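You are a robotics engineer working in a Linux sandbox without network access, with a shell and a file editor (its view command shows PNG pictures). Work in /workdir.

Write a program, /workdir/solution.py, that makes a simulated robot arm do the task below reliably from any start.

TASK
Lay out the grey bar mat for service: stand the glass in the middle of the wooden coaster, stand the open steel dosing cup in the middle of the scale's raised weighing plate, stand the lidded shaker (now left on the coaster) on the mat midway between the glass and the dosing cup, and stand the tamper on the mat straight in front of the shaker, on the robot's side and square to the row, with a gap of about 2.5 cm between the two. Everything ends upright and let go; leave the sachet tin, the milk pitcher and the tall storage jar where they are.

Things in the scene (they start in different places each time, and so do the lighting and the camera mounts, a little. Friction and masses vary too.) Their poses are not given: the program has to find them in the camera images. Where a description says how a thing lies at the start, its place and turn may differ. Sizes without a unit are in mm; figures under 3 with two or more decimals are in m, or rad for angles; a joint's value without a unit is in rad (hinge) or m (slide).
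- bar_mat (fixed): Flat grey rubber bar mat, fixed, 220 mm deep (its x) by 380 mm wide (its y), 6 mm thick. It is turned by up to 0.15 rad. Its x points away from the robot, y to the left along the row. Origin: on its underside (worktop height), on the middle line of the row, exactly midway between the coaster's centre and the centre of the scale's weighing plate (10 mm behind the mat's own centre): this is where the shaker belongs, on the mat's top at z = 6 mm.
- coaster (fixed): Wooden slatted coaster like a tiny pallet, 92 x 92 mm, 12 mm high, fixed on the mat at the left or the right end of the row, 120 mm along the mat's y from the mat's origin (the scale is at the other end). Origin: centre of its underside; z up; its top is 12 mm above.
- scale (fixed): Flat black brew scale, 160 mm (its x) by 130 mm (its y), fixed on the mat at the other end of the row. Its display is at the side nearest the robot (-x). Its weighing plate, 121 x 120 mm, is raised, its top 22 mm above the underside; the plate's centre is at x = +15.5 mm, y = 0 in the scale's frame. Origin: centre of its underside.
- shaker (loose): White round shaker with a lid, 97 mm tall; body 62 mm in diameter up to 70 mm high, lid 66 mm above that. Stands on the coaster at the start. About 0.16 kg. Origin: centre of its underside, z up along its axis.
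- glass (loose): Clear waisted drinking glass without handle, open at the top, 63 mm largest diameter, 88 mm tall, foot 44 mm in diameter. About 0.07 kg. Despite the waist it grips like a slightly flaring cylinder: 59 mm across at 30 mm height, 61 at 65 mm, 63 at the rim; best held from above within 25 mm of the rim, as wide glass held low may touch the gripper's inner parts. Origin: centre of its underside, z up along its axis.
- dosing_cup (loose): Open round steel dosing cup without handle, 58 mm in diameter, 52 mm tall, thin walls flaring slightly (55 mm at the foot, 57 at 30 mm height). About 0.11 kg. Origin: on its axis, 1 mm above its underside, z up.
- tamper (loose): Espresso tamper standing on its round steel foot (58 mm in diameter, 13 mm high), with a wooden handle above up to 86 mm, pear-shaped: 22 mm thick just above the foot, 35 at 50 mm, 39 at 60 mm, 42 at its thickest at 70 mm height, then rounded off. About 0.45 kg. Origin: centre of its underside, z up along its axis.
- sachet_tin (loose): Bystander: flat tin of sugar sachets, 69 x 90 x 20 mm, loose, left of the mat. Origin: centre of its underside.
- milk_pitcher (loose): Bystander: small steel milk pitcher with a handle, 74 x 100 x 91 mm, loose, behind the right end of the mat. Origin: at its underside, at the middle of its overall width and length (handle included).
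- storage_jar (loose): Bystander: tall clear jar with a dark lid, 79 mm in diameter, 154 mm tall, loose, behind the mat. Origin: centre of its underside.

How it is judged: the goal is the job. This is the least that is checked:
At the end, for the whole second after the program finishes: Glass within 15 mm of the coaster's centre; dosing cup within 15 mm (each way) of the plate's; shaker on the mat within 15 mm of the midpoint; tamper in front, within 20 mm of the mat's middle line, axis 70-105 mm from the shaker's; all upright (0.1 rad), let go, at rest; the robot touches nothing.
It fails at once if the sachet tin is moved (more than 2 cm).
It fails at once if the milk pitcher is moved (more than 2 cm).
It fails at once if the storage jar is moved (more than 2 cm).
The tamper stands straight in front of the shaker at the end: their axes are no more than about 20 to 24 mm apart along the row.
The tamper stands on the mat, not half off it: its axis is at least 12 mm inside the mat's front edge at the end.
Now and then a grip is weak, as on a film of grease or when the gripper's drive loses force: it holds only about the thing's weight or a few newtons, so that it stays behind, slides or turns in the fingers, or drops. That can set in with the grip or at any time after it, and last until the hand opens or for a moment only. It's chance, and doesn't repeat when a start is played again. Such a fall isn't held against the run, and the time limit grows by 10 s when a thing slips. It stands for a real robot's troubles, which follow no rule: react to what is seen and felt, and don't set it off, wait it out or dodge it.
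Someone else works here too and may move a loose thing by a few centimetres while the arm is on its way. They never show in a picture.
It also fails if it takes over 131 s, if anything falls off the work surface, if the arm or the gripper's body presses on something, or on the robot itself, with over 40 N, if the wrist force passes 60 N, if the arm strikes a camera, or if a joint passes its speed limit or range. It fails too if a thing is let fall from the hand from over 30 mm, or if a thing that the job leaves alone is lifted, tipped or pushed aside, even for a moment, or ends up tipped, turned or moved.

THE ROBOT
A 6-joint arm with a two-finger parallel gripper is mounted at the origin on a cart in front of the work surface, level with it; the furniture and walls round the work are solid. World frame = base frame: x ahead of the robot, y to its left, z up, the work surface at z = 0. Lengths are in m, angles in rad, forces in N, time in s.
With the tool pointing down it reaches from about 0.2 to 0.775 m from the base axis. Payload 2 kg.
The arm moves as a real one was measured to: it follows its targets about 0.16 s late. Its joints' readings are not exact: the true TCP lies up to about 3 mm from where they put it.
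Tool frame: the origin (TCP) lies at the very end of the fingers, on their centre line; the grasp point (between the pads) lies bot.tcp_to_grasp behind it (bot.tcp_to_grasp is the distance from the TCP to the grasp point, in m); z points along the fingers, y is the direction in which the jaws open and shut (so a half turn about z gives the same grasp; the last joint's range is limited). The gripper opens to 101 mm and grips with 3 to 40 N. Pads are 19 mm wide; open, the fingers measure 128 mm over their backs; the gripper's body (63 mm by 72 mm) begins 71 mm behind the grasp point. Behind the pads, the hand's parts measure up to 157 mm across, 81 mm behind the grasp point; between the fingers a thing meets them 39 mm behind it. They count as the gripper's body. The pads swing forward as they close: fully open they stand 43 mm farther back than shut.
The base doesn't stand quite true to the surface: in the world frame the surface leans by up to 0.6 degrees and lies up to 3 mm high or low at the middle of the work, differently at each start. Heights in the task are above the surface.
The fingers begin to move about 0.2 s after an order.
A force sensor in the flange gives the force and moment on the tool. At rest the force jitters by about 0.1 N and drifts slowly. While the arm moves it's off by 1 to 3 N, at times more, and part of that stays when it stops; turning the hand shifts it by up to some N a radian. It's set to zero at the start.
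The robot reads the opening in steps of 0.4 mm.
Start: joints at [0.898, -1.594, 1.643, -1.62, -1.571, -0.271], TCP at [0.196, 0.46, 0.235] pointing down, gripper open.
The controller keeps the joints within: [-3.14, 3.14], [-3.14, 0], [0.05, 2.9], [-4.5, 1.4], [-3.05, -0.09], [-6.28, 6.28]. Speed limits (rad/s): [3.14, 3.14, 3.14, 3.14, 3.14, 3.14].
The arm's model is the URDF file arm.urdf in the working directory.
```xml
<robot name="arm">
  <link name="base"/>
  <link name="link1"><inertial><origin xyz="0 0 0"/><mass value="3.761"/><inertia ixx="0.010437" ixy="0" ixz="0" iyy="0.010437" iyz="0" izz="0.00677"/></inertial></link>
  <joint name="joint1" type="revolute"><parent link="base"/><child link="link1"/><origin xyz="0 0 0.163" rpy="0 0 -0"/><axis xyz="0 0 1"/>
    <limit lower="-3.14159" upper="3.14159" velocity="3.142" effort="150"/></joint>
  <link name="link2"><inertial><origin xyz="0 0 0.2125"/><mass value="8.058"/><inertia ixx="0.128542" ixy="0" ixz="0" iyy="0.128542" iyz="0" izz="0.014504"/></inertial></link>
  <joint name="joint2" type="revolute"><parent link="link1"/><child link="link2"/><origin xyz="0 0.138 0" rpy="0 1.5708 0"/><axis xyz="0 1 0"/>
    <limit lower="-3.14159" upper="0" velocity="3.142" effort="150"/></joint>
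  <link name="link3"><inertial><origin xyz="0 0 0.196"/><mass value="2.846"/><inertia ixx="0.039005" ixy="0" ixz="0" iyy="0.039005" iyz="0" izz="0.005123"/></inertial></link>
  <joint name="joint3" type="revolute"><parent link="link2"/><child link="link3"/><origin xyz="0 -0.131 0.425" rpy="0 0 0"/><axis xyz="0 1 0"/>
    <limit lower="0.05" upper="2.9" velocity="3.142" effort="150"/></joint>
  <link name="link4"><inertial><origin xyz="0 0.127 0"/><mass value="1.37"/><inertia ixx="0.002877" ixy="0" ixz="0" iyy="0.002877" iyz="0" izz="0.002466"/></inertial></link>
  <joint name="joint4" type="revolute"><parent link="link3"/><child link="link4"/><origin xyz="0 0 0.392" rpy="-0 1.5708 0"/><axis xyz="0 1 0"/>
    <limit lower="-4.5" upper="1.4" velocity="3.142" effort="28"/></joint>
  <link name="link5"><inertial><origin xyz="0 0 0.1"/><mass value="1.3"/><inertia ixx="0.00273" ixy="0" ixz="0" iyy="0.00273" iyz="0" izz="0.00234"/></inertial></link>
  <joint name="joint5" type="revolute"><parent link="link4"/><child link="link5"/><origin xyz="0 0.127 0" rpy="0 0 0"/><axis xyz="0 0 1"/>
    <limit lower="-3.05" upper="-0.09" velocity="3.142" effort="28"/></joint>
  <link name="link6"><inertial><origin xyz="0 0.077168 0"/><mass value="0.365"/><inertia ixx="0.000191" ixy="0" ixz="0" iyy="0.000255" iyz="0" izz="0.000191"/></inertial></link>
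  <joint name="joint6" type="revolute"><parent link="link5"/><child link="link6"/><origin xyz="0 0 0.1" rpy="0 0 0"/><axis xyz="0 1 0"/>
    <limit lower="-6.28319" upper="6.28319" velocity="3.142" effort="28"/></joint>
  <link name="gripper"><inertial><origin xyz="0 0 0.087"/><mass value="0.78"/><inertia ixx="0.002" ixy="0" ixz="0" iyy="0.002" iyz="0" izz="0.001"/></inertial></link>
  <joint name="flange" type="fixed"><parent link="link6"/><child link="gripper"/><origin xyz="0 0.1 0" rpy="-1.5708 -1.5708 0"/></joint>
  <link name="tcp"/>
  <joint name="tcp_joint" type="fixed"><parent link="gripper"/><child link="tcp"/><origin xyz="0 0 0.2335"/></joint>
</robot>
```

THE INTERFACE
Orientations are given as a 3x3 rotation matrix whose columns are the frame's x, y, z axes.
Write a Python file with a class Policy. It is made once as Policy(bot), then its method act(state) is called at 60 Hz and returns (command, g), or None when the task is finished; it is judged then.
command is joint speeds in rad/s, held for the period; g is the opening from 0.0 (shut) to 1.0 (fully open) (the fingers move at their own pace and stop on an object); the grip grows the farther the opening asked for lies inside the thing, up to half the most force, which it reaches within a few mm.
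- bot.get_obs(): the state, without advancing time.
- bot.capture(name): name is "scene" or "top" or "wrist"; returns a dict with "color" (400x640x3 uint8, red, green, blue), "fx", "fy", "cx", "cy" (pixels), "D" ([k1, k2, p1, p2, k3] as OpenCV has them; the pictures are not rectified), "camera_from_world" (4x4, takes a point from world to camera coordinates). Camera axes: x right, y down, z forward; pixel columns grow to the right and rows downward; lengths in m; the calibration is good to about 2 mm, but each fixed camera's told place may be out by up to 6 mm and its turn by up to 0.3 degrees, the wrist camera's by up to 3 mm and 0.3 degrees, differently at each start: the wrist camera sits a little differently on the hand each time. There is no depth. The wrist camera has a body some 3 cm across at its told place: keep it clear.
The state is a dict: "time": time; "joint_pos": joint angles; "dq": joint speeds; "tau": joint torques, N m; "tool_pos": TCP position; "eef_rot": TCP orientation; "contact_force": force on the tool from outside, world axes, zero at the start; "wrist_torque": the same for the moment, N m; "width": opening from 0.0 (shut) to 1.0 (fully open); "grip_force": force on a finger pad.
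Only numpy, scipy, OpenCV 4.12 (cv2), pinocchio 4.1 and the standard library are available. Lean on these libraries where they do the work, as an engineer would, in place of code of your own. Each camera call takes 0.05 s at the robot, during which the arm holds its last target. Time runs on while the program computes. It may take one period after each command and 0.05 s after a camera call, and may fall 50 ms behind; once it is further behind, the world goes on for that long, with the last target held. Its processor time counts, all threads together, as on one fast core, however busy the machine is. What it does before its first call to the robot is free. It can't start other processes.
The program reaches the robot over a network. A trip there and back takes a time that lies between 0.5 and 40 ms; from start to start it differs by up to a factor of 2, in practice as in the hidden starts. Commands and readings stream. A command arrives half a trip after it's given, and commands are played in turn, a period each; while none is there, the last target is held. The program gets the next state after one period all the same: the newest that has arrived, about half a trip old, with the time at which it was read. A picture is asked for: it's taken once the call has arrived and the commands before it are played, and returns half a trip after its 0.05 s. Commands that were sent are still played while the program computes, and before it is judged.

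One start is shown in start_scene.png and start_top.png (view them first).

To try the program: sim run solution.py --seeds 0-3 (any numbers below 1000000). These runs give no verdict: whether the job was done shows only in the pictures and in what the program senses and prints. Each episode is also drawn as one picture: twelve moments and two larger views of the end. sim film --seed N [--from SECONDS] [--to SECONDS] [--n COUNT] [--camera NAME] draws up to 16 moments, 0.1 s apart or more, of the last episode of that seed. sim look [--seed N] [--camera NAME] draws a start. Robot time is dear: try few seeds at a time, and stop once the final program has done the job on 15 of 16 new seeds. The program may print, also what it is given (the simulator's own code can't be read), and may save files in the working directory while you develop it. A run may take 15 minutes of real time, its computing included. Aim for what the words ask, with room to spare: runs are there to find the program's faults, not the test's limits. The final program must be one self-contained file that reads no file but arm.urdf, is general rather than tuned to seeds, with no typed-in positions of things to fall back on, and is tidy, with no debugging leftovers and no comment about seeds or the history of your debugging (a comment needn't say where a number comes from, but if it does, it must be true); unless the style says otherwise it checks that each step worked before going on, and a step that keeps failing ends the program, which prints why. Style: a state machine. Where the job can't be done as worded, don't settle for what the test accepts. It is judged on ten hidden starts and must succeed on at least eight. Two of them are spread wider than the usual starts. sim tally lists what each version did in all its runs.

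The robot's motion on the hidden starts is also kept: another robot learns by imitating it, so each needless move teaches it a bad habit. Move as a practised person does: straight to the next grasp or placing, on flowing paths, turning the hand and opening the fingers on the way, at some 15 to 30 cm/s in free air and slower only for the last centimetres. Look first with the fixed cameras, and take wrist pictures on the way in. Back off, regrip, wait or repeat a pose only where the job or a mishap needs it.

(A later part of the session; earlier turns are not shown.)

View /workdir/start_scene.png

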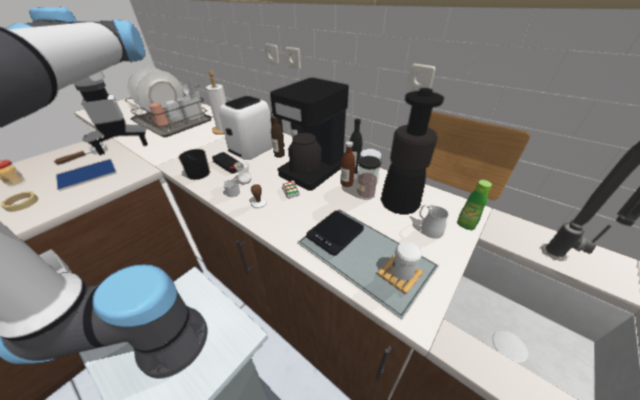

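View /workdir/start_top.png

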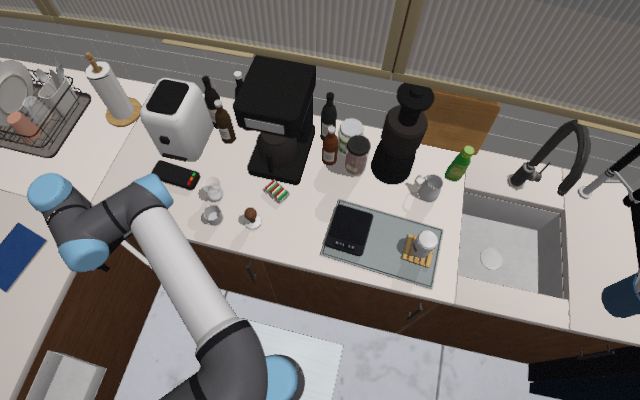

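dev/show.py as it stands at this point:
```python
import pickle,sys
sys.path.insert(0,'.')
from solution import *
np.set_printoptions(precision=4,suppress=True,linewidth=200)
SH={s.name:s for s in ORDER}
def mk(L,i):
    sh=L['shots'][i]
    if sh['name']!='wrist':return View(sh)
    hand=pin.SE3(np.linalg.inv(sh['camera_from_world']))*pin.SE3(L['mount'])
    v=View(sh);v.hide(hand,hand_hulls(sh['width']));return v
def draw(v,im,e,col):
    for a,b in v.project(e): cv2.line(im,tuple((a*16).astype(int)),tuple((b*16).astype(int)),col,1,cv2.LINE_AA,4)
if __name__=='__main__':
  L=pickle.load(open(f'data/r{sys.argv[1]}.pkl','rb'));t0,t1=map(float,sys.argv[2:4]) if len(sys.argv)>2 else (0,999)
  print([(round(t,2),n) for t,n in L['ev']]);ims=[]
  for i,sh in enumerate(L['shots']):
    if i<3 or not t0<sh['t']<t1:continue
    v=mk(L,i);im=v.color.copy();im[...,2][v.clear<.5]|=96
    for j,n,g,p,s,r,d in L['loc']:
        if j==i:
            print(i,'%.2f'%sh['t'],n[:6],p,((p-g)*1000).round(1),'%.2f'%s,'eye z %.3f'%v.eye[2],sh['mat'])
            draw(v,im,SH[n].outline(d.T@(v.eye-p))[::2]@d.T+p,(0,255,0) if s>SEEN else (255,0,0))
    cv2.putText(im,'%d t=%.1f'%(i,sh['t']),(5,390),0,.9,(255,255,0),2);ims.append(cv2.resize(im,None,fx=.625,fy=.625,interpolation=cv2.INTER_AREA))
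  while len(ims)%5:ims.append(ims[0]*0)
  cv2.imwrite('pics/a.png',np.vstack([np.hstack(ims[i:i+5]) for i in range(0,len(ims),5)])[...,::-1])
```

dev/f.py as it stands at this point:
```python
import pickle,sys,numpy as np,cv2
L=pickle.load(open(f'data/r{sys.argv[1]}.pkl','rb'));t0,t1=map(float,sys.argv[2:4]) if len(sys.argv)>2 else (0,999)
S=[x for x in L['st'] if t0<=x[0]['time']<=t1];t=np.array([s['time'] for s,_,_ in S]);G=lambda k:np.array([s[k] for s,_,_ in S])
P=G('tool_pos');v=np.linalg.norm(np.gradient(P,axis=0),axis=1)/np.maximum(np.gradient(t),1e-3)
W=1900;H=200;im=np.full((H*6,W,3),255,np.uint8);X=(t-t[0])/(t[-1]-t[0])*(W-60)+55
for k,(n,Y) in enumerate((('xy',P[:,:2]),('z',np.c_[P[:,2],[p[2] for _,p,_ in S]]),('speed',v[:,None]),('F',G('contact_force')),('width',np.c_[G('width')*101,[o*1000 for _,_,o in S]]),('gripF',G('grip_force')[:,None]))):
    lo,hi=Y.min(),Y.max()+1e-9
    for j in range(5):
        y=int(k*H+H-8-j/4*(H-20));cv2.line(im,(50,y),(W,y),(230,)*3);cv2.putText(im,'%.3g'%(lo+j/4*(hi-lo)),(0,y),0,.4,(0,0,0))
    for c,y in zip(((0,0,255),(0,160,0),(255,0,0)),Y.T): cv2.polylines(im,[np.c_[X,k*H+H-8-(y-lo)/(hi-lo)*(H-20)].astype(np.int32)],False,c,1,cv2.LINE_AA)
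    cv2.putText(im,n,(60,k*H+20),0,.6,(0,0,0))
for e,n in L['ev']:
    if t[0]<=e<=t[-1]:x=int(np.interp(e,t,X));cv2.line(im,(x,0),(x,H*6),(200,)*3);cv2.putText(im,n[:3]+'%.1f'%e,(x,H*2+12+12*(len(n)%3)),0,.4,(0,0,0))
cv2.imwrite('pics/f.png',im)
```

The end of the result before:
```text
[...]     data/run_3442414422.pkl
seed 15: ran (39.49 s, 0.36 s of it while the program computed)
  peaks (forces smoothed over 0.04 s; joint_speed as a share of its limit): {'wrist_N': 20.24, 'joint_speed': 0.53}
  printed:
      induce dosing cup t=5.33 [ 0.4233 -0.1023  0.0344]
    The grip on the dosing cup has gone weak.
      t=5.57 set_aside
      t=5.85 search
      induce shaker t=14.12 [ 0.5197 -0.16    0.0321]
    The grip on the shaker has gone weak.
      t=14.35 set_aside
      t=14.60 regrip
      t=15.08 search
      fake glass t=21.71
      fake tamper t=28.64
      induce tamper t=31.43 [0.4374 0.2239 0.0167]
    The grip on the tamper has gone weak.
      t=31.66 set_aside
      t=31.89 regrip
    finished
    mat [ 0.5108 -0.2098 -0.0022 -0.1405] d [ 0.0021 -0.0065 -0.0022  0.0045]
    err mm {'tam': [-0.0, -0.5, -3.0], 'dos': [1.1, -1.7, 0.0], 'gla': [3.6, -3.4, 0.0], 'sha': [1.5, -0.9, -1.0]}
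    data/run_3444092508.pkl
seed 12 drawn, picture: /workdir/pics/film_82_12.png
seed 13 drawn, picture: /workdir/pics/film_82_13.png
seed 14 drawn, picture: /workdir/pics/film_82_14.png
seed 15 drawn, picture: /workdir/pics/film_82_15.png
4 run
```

```bash
cd /workdir; python3 dev/show.py 13; cp pics/a.png pics/b.png; python3 dev/show.py 12 17 45; python3 dev/f.py 12 17 45
```

View /workdir/pics/b.png

View /workdir/pics/a.png

View /workdir/pics/f.png

```text
[(0.0, 'survey'), (0.0, 'approach'), (3.0, 'grip'), (3.43, 'carry'), (5.23, 'set_aside'), (5.5, 'search')]
3 2.11 dosing [0.6138 0.3769 0.    ] [-2.2 -5.1  0. ] 1.08 eye z 0.329 [ 0.5445 -0.23    0.     -0.07  ]
4 2.63 dosing [0.612  0.3774 0.001 ] [-1.8  0.5  1. ] 0.93 eye z 0.259 [ 0.5445 -0.23    0.     -0.07  ]
5 3.95 dosing [0.6097 0.3725 0.026 ] [0.1 1.  2. ] 1.05 eye z 0.213 [ 0.5445 -0.23    0.     -0.07  ]
6 6.65 dosing [0.5067 0.0951 0.    ] [-64.4 -23.9   0. ] 0.38 eye z 0.334 [ 0.5445 -0.23    0.     -0.07  ]
6 6.65 dosing [0.5128 0.0979 0.    ] [ 1.6 38.9  0. ] 0.37 eye z 0.334 [ 0.5445 -0.23    0.     -0.07  ]
6 6.65 dosing [0.4972 0.0982 0.    ] [-14.   39.2   0. ] 0.29 eye z 0.334 [ 0.5445 -0.23    0.     -0.07  ]
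6 6.65 dosing [0.4983 0.0867 0.    ] [-12.8  27.6   0. ] 0.31 eye z 0.334 [ 0.5445 -0.23    0.     -0.07  ]
6 6.65 dosing [0.5069 0.0885 0.    ] [-4.3 29.5  0. ] 0.33 eye z 0.334 [ 0.5445 -0.23    0.     -0.07  ]
6 6.65 dosing [ 0.5152  0.0885 -0.004 ] [ 4.1 29.5 -4. ] 0.39 eye z 0.334 [ 0.5445 -0.23    0.     -0.07  ]
6 6.65 dosing [0.5191 0.0964 0.    ] [ 7.9 37.4  0. ] 0.34 eye z 0.334 [ 0.5445 -0.23    0.     -0.07  ]
6 6.65 dosing [0.5221 0.034  0.    ] [ 11. -25.   0.] 0.34 eye z 0.334 [ 0.5445 -0.23    0.     -0.07  ]
6 6.65 dosing [0.5058 0.1094 0.    ] [-5.4 50.4  0. ] 0.43 eye z 0.334 [ 0.5445 -0.23    0.     -0.07  ]
6 6.65 dosing [0.5001 0.1073 0.    ] [-11.1  48.3   0. ] 0.42 eye z 0.334 [ 0.5445 -0.23    0.     -0.07  ]
6 6.65 dosing [0.5712 0.211  0.    ] [60.1 32.   0. ] 0.43 eye z 0.334 [ 0.5445 -0.23    0.     -0.07  ]
6 6.65 dosing [0.5565 0.2106 0.    ] [45.3 31.6  0. ] 0.40 eye z 0.334 [ 0.5445 -0.23    0.     -0.07  ]
6 6.65 dosing [0.5592 0.2085 0.    ] [48.  29.5  0. ] 0.37 eye z 0.334 [ 0.5445 -0.23    0.     -0.07  ]
6 6.65 dosing [0.5694 0.2107 0.    ] [58.2 31.7  0. ] 0.35 eye z 0.334 [ 0.5445 -0.23    0.     -0.07  ]
6 6.65 dosing [0.5274 0.2077 0.    ] [16.3 28.7  0. ] 0.25 eye z 0.334 [ 0.5445 -0.23    0.     -0.07  ]
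6 6.65 dosing [0.5296 0.2184 0.    ] [18.4 39.4  0. ] 0.45 eye z 0.334 [ 0.5445 -0.23    0.     -0.07  ]
6 6.65 dosing [0.526  0.2278 0.    ] [14.9 48.8  0. ] 0.35 eye z 0.334 [ 0.5445 -0.23    0.     -0.07  ]
6 6.65 dosing [0.5745 0.2237 0.    ] [63.4 44.7  0. ] 0.36 eye z 0.334 [ 0.5445 -0.23    0.     -0.07  ]
6 6.65 dosing [0.5604 0.2194 0.    ] [49.3 40.4  0. ] 0.30 eye z 0.334 [ 0.5445 -0.23    0.     -0.07  ]
6 6.65 dosing [0.6043 0.0909 0.    ] [-26.8  31.9   0. ] 0.16 eye z 0.334 [ 0.5445 -0.23    0.     -0.07  ]
6 6.65 dosing [0.6478 0.082  0.    ] [16.7 23.   0. ] 0.17 eye z 0.334 [ 0.5445 -0.23    0.     -0.07  ]
6 6.65 dosing [0.6147 0.0795 0.    ] [-16.5  20.5   0. ] 0.13 eye z 0.334 [ 0.5445 -0.23    0.     -0.07  ]
6 6.65 dosing [0.6145 0.0803 0.    ] [-16.6  21.3   0. ] 0.18 eye z 0.334 [ 0.5445 -0.23    0.     -0.07  ]
6 6.65 dosing [0.6161 0.0808 0.    ] [-15.   21.8   0. ] 0.22 eye z 0.334 [ 0.5445 -0.23    0.     -0.07  ]
6 6.65 dosing [0.6193 0.0895 0.    ] [-11.8  30.5   0. ] 0.23 eye z 0.334 [ 0.5445 -0.23    0.     -0.07  ]
6 6.65 dosing [0.5778 0.0158 0.    ] [-53.4 -43.2   0. ] 0.28 eye z 0.334 [ 0.5445 -0.23    0.     -0.07  ]
6 6.65 dosing [0.6087 0.1076 0.    ] [-22.5  48.6   0. ] 0.15 eye z 0.334 [ 0.5445 -0.23    0.     -0.07  ]
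6 6.65 dosing [0.6185 0.095  0.    ] [-12.6  36.    0. ] 0.19 eye z 0.334 [ 0.5445 -0.23    0.     -0.07  ]
6 6.65 dosing [0.5771 0.2109 0.    ] [-54.   31.9   0. ] 0.47 eye z 0.334 [ 0.5445 -0.23    0.     -0.07  ]
6 6.65 dosing [0.5805 0.2135 0.    ] [-50.6  34.5   0. ] 0.25 eye z 0.334 [ 0.5445 -0.23    0.     -0.07  ]
6 6.65 dosing [0.6856 0.1318 0.    ] [ 54.4 -47.3   0. ] 0.49 eye z 0.334 [ 0.5445 -0.23    0.     -0.07  ]
6 6.65 dosing [0.5769 0.2102 0.    ] [-54.2  31.2   0. ] 0.38 eye z 0.334 [ 0.5445 -0.23    0.     -0.07  ]
6 6.65 dosing [0.5847 0.2091 0.    ] [-46.5  30.    0. ] 0.52 eye z 0.334 [ 0.5445 -0.23    0.     -0.07  ]
6 6.65 dosing [0.5841 0.211  0.001 ] [-47.  32.   1.] 0.51 eye z 0.334 [ 0.5445 -0.23    0.     -0.07  ]
6 6.65 dosing [0.5804 0.2196 0.    ] [-50.7  40.6   0. ] 0.46 eye z 0.334 [ 0.5445 -0.23    0.     -0.07  ]
6 6.65 dosing [0.5763 0.2198 0.    ] [-54.8  40.8   0. ] 0.38 eye z 0.334 [ 0.5445 -0.23    0.     -0.07  ]
6 6.65 dosing [0.566  0.2196 0.    ] [-65.2  40.6   0. ] 0.29 eye z 0.334 [ 0.5445 -0.23    0.     -0.07  ]
[(0.0, 'survey'), (0.0, 'approach'), (2.67, 'grip'), (3.1, 'carry'), (3.33, 'set_aside'), (3.97, 'regrip'), (4.79, 'grip'), (5.22, 'carry'), (7.38, 'set_aside'), (7.67, 'search'), (8.85, 'approach'), (10.05, 'grip'), (10.48, 'carry'), (12.23, 'release'), (12.48, 'approach'), (14.53, 'grip'), (14.96, 'carry'), (16.36, 'release'), (16.62, 'approach'), (19.8, 'grip'), (20.23, 'carry'), (22.93, 'release'), (23.18, 'approach'), (25.95, 'grip'), (26.38, 'carry'), (27.95, 'set_aside'), (28.22, 'search'), (29.25, 'approach'), (31.56, 'grip'), (32.08, 'carry'), (32.59, 'set_aside'), (34.58, 'regrip'), (35.44, 'grip'), (35.88, 'carry'), (38.38, 'release'), (38.64, 'withdraw'), (39.88, 'search')]
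16 17.18 shaker [ 0.4874 -0.0913  0.0086] [ 2.2 -0.2  0. ] 1.15 eye z 0.286 [ 0.4851 -0.0916  0.0026  0.0069]
17 18.46 glass [0.5244 0.3284 0.0006] [-0.7 -1.6 -2. ] 0.75 eye z 0.328 [ 0.4852 -0.0917  0.0026  0.0071]
17 18.46 tamper [ 0.4302  0.3339 -0.0024] [-0.4 -2.3 -5. ] 1.13 eye z 0.328 [ 0.4852 -0.0917  0.0026  0.0071]
18 18.90 glass [0.5242 0.3283 0.0023] [-5.1 29.5  0. ] 0.91 eye z 0.292 [ 0.4854 -0.0915  0.0023  0.0064]
18 18.90 tamper [ 0.4307  0.3347 -0.0057] [ 0.4  0.7 -8. ] 1.02 eye z 0.292 [ 0.4854 -0.0915  0.0023  0.0064]
19 19.52 glass [0.5242 0.3287 0.0023] [0.  0.4 0. ] 0.86 eye z 0.256 [ 0.4854 -0.0915  0.0023  0.0064]
20 20.75 glass [0.5183 0.3157 0.0162] [ 0.  -0.6  0. ] 0.68 eye z 0.235 [ 0.4854 -0.0915  0.0023  0.0064]
21 22.00 glass [0.4685 0.0961 0.0359] [ 0.3 -0.2 -1. ] 0.59 eye z 0.256 [ 0.4854 -0.0915  0.0023  0.0064]
22 23.73 glass [0.4758 0.0293 0.0223] [1.1 0.8 2. ] 0.92 eye z 0.279 [ 0.4854 -0.0914  0.0022  0.0062]
23 24.61 tamper [ 0.4312  0.3347 -0.0037] [ 0.5 -0.  -6. ] 1.10 eye z 0.327 [ 0.4855 -0.0914  0.0023  0.006 ]
24 25.06 tamper [ 0.4312  0.3341 -0.003 ] [-3.9 29.1 -5. ] 1.22 eye z 0.290 [ 0.4857 -0.0913  0.002   0.0047]
25 25.67 tamper [ 0.4318  0.3341 -0.003 ] [ 0.6  0.1 -5. ] 1.06 eye z 0.255 [ 0.4857 -0.0913  0.002   0.0046]
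26 26.90 tamper [0.4318 0.321  0.0134] [ 0.7 -1.1  0. ] 0.91 eye z 0.236 [ 0.4857 -0.0913  0.002   0.0046]
27 29.25 tamper [0.3973 0.1222 0.    ] [ 0.1 10.7 -2. ] 0.70 eye z 0.334 [ 0.4857 -0.0913  0.002   0.0046]
27 29.25 tamper [0.3757 0.0595 0.002 ] [38.5  8.   0. ] 0.22 eye z 0.334 [ 0.4857 -0.0913  0.002   0.0046]
27 29.25 tamper [0.3951 0.1129 0.002 ] [57.9 61.4  0. ] 0.50 eye z 0.334 [ 0.4857 -0.0913  0.002   0.0046]
27 29.25 tamper [0.3956 0.111  0.002 ] [58.3 59.5  0. ] 0.49 eye z 0.334 [ 0.4857 -0.0913  0.002   0.0046]
27 29.25 tamper [0.3978 0.1047 0.001 ] [60.5 53.2 -1. ] 0.65 eye z 0.334 [ 0.4857 -0.0913  0.002   0.0046]
27 29.25 tamper [0.318  0.0462 0.002 ] [-19.2  -5.4   0. ] 0.31 eye z 0.334 [ 0.4857 -0.0913  0.002   0.0046]
27 29.25 tamper [0.3975 0.1127 0.002 ] [60.3 61.1  0. ] 0.45 eye z 0.334 [ 0.4857 -0.0913  0.002   0.0046]
27 29.25 tamper [0.3183 0.0466 0.002 ] [-19.  -5.   0.] 0.25 eye z 0.334 [ 0.4857 -0.0913  0.002   0.0046]
27 29.25 tamper [0.3582 0.1011 0.002 ] [21.  49.6  0. ] 0.34 eye z 0.334 [ 0.4857 -0.0913  0.002   0.0046]
27 29.25 tamper [0.3655 0.0981 0.002 ] [28.3 46.6  0. ] 0.19 eye z 0.334 [ 0.4857 -0.0913  0.002   0.0046]
27 29.25 tamper [0.3969 0.1129 0.008 ] [59.6 61.3  0. ] 0.55 eye z 0.334 [ 0.4857 -0.0913  0.002   0.0046]
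27 29.25 tamper [0.3979 0.0569 0.008 ] [60.6  5.4  0. ] 0.24 eye z 0.334 [ 0.4857 -0.0913  0.002   0.0046]
27 29.25 tamper [0.3948 0.1111 0.008 ] [57.6 59.5  0. ] 0.48 eye z 0.334 [ 0.4857 -0.0913  0.002   0.0046]
27 29.25 tamper [0.3981 0.1047 0.    ] [60.9 53.2 -8. ] 0.67 eye z 0.334 [ 0.4857 -0.0913  0.002   0.0046]
27 29.25 tamper [0.3182 0.0645 0.008 ] [-19.1  13.    0. ] 0.28 eye z 0.334 [ 0.4857 -0.0913  0.002   0.0046]
27 29.25 tamper [0.3964 0.1127 0.008 ] [59.2 61.1  0. ] 0.44 eye z 0.334 [ 0.4857 -0.0913  0.002   0.0046]
27 29.25 tamper [0.3178 0.0353 0.008 ] [-19.4 -16.3   0. ] 0.28 eye z 0.334 [ 0.4857 -0.0913  0.002   0.0046]
27 29.25 tamper [0.3182 0.0417 0.008 ] [-19.1  -9.8   0. ] 0.18 eye z 0.334 [ 0.4857 -0.0913  0.002   0.0046]
27 29.25 tamper [0.3739 0.0628 0.008 ] [36.6 11.3  0. ] 0.19 eye z 0.334 [ 0.4857 -0.0913  0.002   0.0046]
27 29.25 tamper [0.3974 0.1221 0.    ] [ 60.2 -49.4  -2. ] 0.67 eye z 0.334 [ 0.4857 -0.0913  0.002   0.0046]
27 29.25 tamper [0.3952 0.1131 0.002 ] [ 57.9 -58.5   0. ] 0.49 eye z 0.334 [ 0.4857 -0.0913  0.002   0.0046]
27 29.25 tamper [0.3957 0.1108 0.002 ] [ 58.5 -60.8   0. ] 0.49 eye z 0.334 [ 0.4857 -0.0913  0.002   0.0046]
27 29.25 tamper [0.3974 0.1114 0.002 ] [ 60.2 -60.2   0. ] 0.48 eye z 0.334 [ 0.4857 -0.0913  0.002   0.0046]
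27 29.25 tamper [0.3218 0.1607 0.002 ] [-15.5 -10.9   0. ] 0.30 eye z 0.334 [ 0.4857 -0.0913  0.002   0.0046]
27 29.25 tamper [0.3189 0.169  0.002 ] [-18.4  -2.5   0. ] 0.26 eye z 0.334 [ 0.4857 -0.0913  0.002   0.0046]
27 29.25 tamper [0.3219 0.1855 0.002 ] [-15.4  14.    0. ] 0.36 eye z 0.334 [ 0.4857 -0.0913  0.002   0.0046]
27 29.25 tamper [0.3971 0.1396 0.002 ] [ 59.9 -31.9   0. ] 0.42 eye z 0.334 [ 0.4857 -0.0913  0.002   0.0046]
27 29.25 tamper [0.3963 0.1136 0.002 ] [ 59.1 -58.    0. ] 0.33 eye z 0.334 [ 0.4857 -0.0913  0.002   0.0046]
27 29.25 tamper [0.3974 0.113  0.002 ] [-59.8  61.4   0. ] 0.56 eye z 0.334 [ 0.4857 -0.0913  0.002   0.0046]
27 29.25 tamper [0.4318 0.0614 0.002 ] [-25.5   9.8   0. ] 0.31 eye z 0.334 [ 0.4857 -0.0913  0.002   0.0046]
27 29.25 tamper [0.3957 0.1108 0.002 ] [-61.5  59.2   0. ] 0.49 eye z 0.334 [ 0.4857 -0.0913  0.002   0.0046]
27 29.25 tamper [0.3975 0.1106 0.002 ] [-59.7  59.1   0. ] 0.49 eye z 0.334 [ 0.4857 -0.0913  0.002   0.0046]
27 29.25 tamper [0.4   0.111 0.002] [-57.3  59.5   0. ] 0.49 eye z 0.334 [ 0.4857 -0.0913  0.002   0.0046]
27 29.25 tamper [0.3977 0.1124 0.002 ] [-59.6  60.8   0. ] 0.45 eye z 0.334 [ 0.4857 -0.0913  0.002   0.0046]
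27 29.25 tamper [0.4436 0.0642 0.002 ] [-13.6  12.6   0. ] 0.29 eye z 0.334 [ 0.4857 -0.0913  0.002   0.0046]
27 29.25 tamper [0.4345 0.0646 0.002 ] [-22.7  13.    0. ] 0.24 eye z 0.334 [ 0.4857 -0.0913  0.002   0.0046]
27 29.25 tamper [0.4562 0.0713 0.002 ] [-1.  19.7  0. ] 0.22 eye z 0.334 [ 0.4857 -0.0913  0.002   0.0046]
27 29.25 tamper [0.3969 0.1129 0.008 ] [-60.4  61.3   0. ] 0.54 eye z 0.334 [ 0.4857 -0.0913  0.002   0.0046]
27 29.25 tamper [0.4506 0.0646 0.008 ] [-6.7 13.   0. ] 0.37 eye z 0.334 [ 0.4857 -0.0913  0.002   0.0046]
27 29.25 tamper [0.4533 0.0695 0.008 ] [-3.9 18.   0. ] 0.30 eye z 0.334 [ 0.4857 -0.0913  0.002   0.0046]
27 29.25 tamper [0.3963 0.1118 0.008 ] [-60.9  60.3   0. ] 0.54 eye z 0.334 [ 0.4857 -0.0913  0.002   0.0046]
27 29.25 tamper [0.3986 0.1118 0.008 ] [-58.7  60.2   0. ] 0.48 eye z 0.334 [ 0.4857 -0.0913  0.002   0.0046]
27 29.25 tamper [0.3966 0.1125 0.008 ] [-60.7  61.    0. ] 0.45 eye z 0.334 [ 0.4857 -0.0913  0.002   0.0046]
27 29.25 tamper [0.4009 0.0468 0.008 ] [-56.4  -4.8   0. ] 0.33 eye z 0.334 [ 0.4857 -0.0913  0.002   0.0046]
27 29.25 tamper [0.4566 0.0653 0.008 ] [-0.7 13.8  0. ] 0.24 eye z 0.334 [ 0.4857 -0.0913  0.002   0.0046]
27 29.25 tamper [0.4522 0.0716 0.008 ] [-5.  20.1  0. ] 0.27 eye z 0.334 [ 0.4857 -0.0913  0.002   0.0046]
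27 29.25 tamper [0.4406 0.0626 0.02  ] [-16.7  11.1   0. ] 0.29 eye z 0.334 [ 0.4857 -0.0913  0.002   0.0046]
27 29.25 tamper [0.4495 0.0651 0.02  ] [-7.8 13.6  0. ] 0.50 eye z 0.334 [ 0.4857 -0.0913  0.002   0.0046]
27 29.25 tamper [0.4512 0.0645 0.02  ] [-6. 13.  0.] 0.37 eye z 0.334 [ 0.4857 -0.0913  0.002   0.0046]
27 29.25 tamper [0.3942 0.1121 0.02  ] [-63.   60.6   0. ] 0.48 eye z 0.334 [ 0.4857 -0.0913  0.002   0.0046]
27 29.25 tamper [0.3963 0.1131 0.02  ] [-61.   61.6   0. ] 0.51 eye z 0.334 [ 0.4857 -0.0913  0.002   0.0046]
27 29.25 tamper [0.3979 0.0716 0.02  ] [-59.3  20.1   0. ] 0.27 eye z 0.334 [ 0.4857 -0.0913  0.002   0.0046]
27 29.25 tamper [0.3985 0.0475 0.02  ] [-58.7  -4.    0. ] 0.34 eye z 0.334 [ 0.4857 -0.0913  0.002   0.0046]
27 29.25 tamper [0.449  0.0665 0.02  ] [-8.3 14.9  0. ] 0.24 eye z 0.334 [ 0.4857 -0.0913  0.002   0.0046]
27 29.25 tamper [0.4504 0.0658 0.02  ] [-6.8 14.3  0. ] 0.35 eye z 0.334 [ 0.4857 -0.0913  0.002   0.0046]
27 29.25 tamper [0.3975 0.1221 0.    ] [-59.7 -49.5  -2. ] 0.70 eye z 0.334 [ 0.4857 -0.0913  0.002   0.0046]
27 29.25 tamper [0.4179 0.1198 0.002 ] [-39.3 -51.7   0. ] 0.41 eye z 0.334 [ 0.4857 -0.0913  0.002   0.0046]
27 29.25 tamper [0.3958 0.1108 0.002 ] [-61.4 -60.7   0. ] 0.50 eye z 0.334 [ 0.4857 -0.0913  0.002   0.0046]
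27 29.25 tamper [0.3977 0.1104 0.002 ] [-59.5 -61.2   0. ] 0.48 eye z 0.334 [ 0.4857 -0.0913  0.002   0.0046]
27 29.25 tamper [0.3997 0.1112 0.002 ] [-57.5 -60.4   0. ] 0.49 eye z 0.334 [ 0.4857 -0.0913  0.002   0.0046]
27 29.25 tamper [0.415  0.1221 0.002 ] [-42.2 -49.4   0. ] 0.84 eye z 0.334 [ 0.4857 -0.0913  0.002   0.0046]
27 29.25 tamper [0.4203 0.1201 0.002 ] [-37.  -51.4   0. ] 0.50 eye z 0.334 [ 0.4857 -0.0913  0.002   0.0046]
27 29.25 tamper [0.4188 0.1203 0.002 ] [-38.5 -51.3   0. ] 0.40 eye z 0.334 [ 0.4857 -0.0913  0.002   0.0046]
27 29.25 tamper [0.4253 0.1306 0.002 ] [-32.  -40.9   0. ] 0.26 eye z 0.334 [ 0.4857 -0.0913  0.002   0.0046]
28 29.57 tamper [0.415  0.1221 0.002 ] [0. 0. 0.] 0.84 eye z 0.335 [ 0.4857 -0.0913  0.002   0.0046]
29 30.63 tamper [0.4145 0.1229 0.001 ] [-0.5  0.8 -1. ] 0.69 eye z 0.297 [ 0.486  -0.0913  0.0018  0.0053]
30 32.59 tamper [0.3934 0.1068 0.0089] [ -1.6  -8.5 -14. ] 0.74 eye z 0.244 [ 0.486  -0.0912  0.0017  0.0052]
31 34.98 tamper [ 0.3875  0.1376 -0.0013] [-0.2  3.3 -3. ] 0.98 eye z 0.221 [ 0.4861 -0.0911  0.0017  0.0049]
32 36.39 tamper [0.3873 0.1311 0.0211] [-1.1  0.2  0. ] 0.95 eye z 0.244 [ 0.4861 -0.0911  0.0017  0.0049]
33 37.34 tamper [ 0.3755 -0.0302  0.0363] [ 0.  -0.2  0. ] 0.95 eye z 0.259 [ 0.4862 -0.091   0.0016  0.0059]
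34 39.88 dosing [ 0.4977 -0.2146  0.0288] [ 2. -3. -1.] 1.05 eye z 0.344 [ 0.4863 -0.091   0.0016  0.0055]
34 39.88 shaker [ 0.4877 -0.0916  0.0078] [ 0.3 -0.3  0. ] 1.15 eye z 0.344 [ 0.4863 -0.091   0.0016  0.0055]
34 39.88 glass [0.4761 0.029  0.0198] [ 0.3 -0.3  0. ] 0.54 eye z 0.344 [ 0.4863 -0.091   0.0016  0.0055]
34 39.88 tamper [ 0.4011 -0.092   0.0038] [ 0.1 -0.7 -4. ] 1.18 eye z 0.344 [ 0.4863 -0.091   0.0016  0.0055]
35 41.18 glass [0.4764 0.0289 0.0218] [ 0.6 -0.5  2. ] 0.93 eye z 0.335 [ 0.4862 -0.0912  0.0018  0.0048]
```

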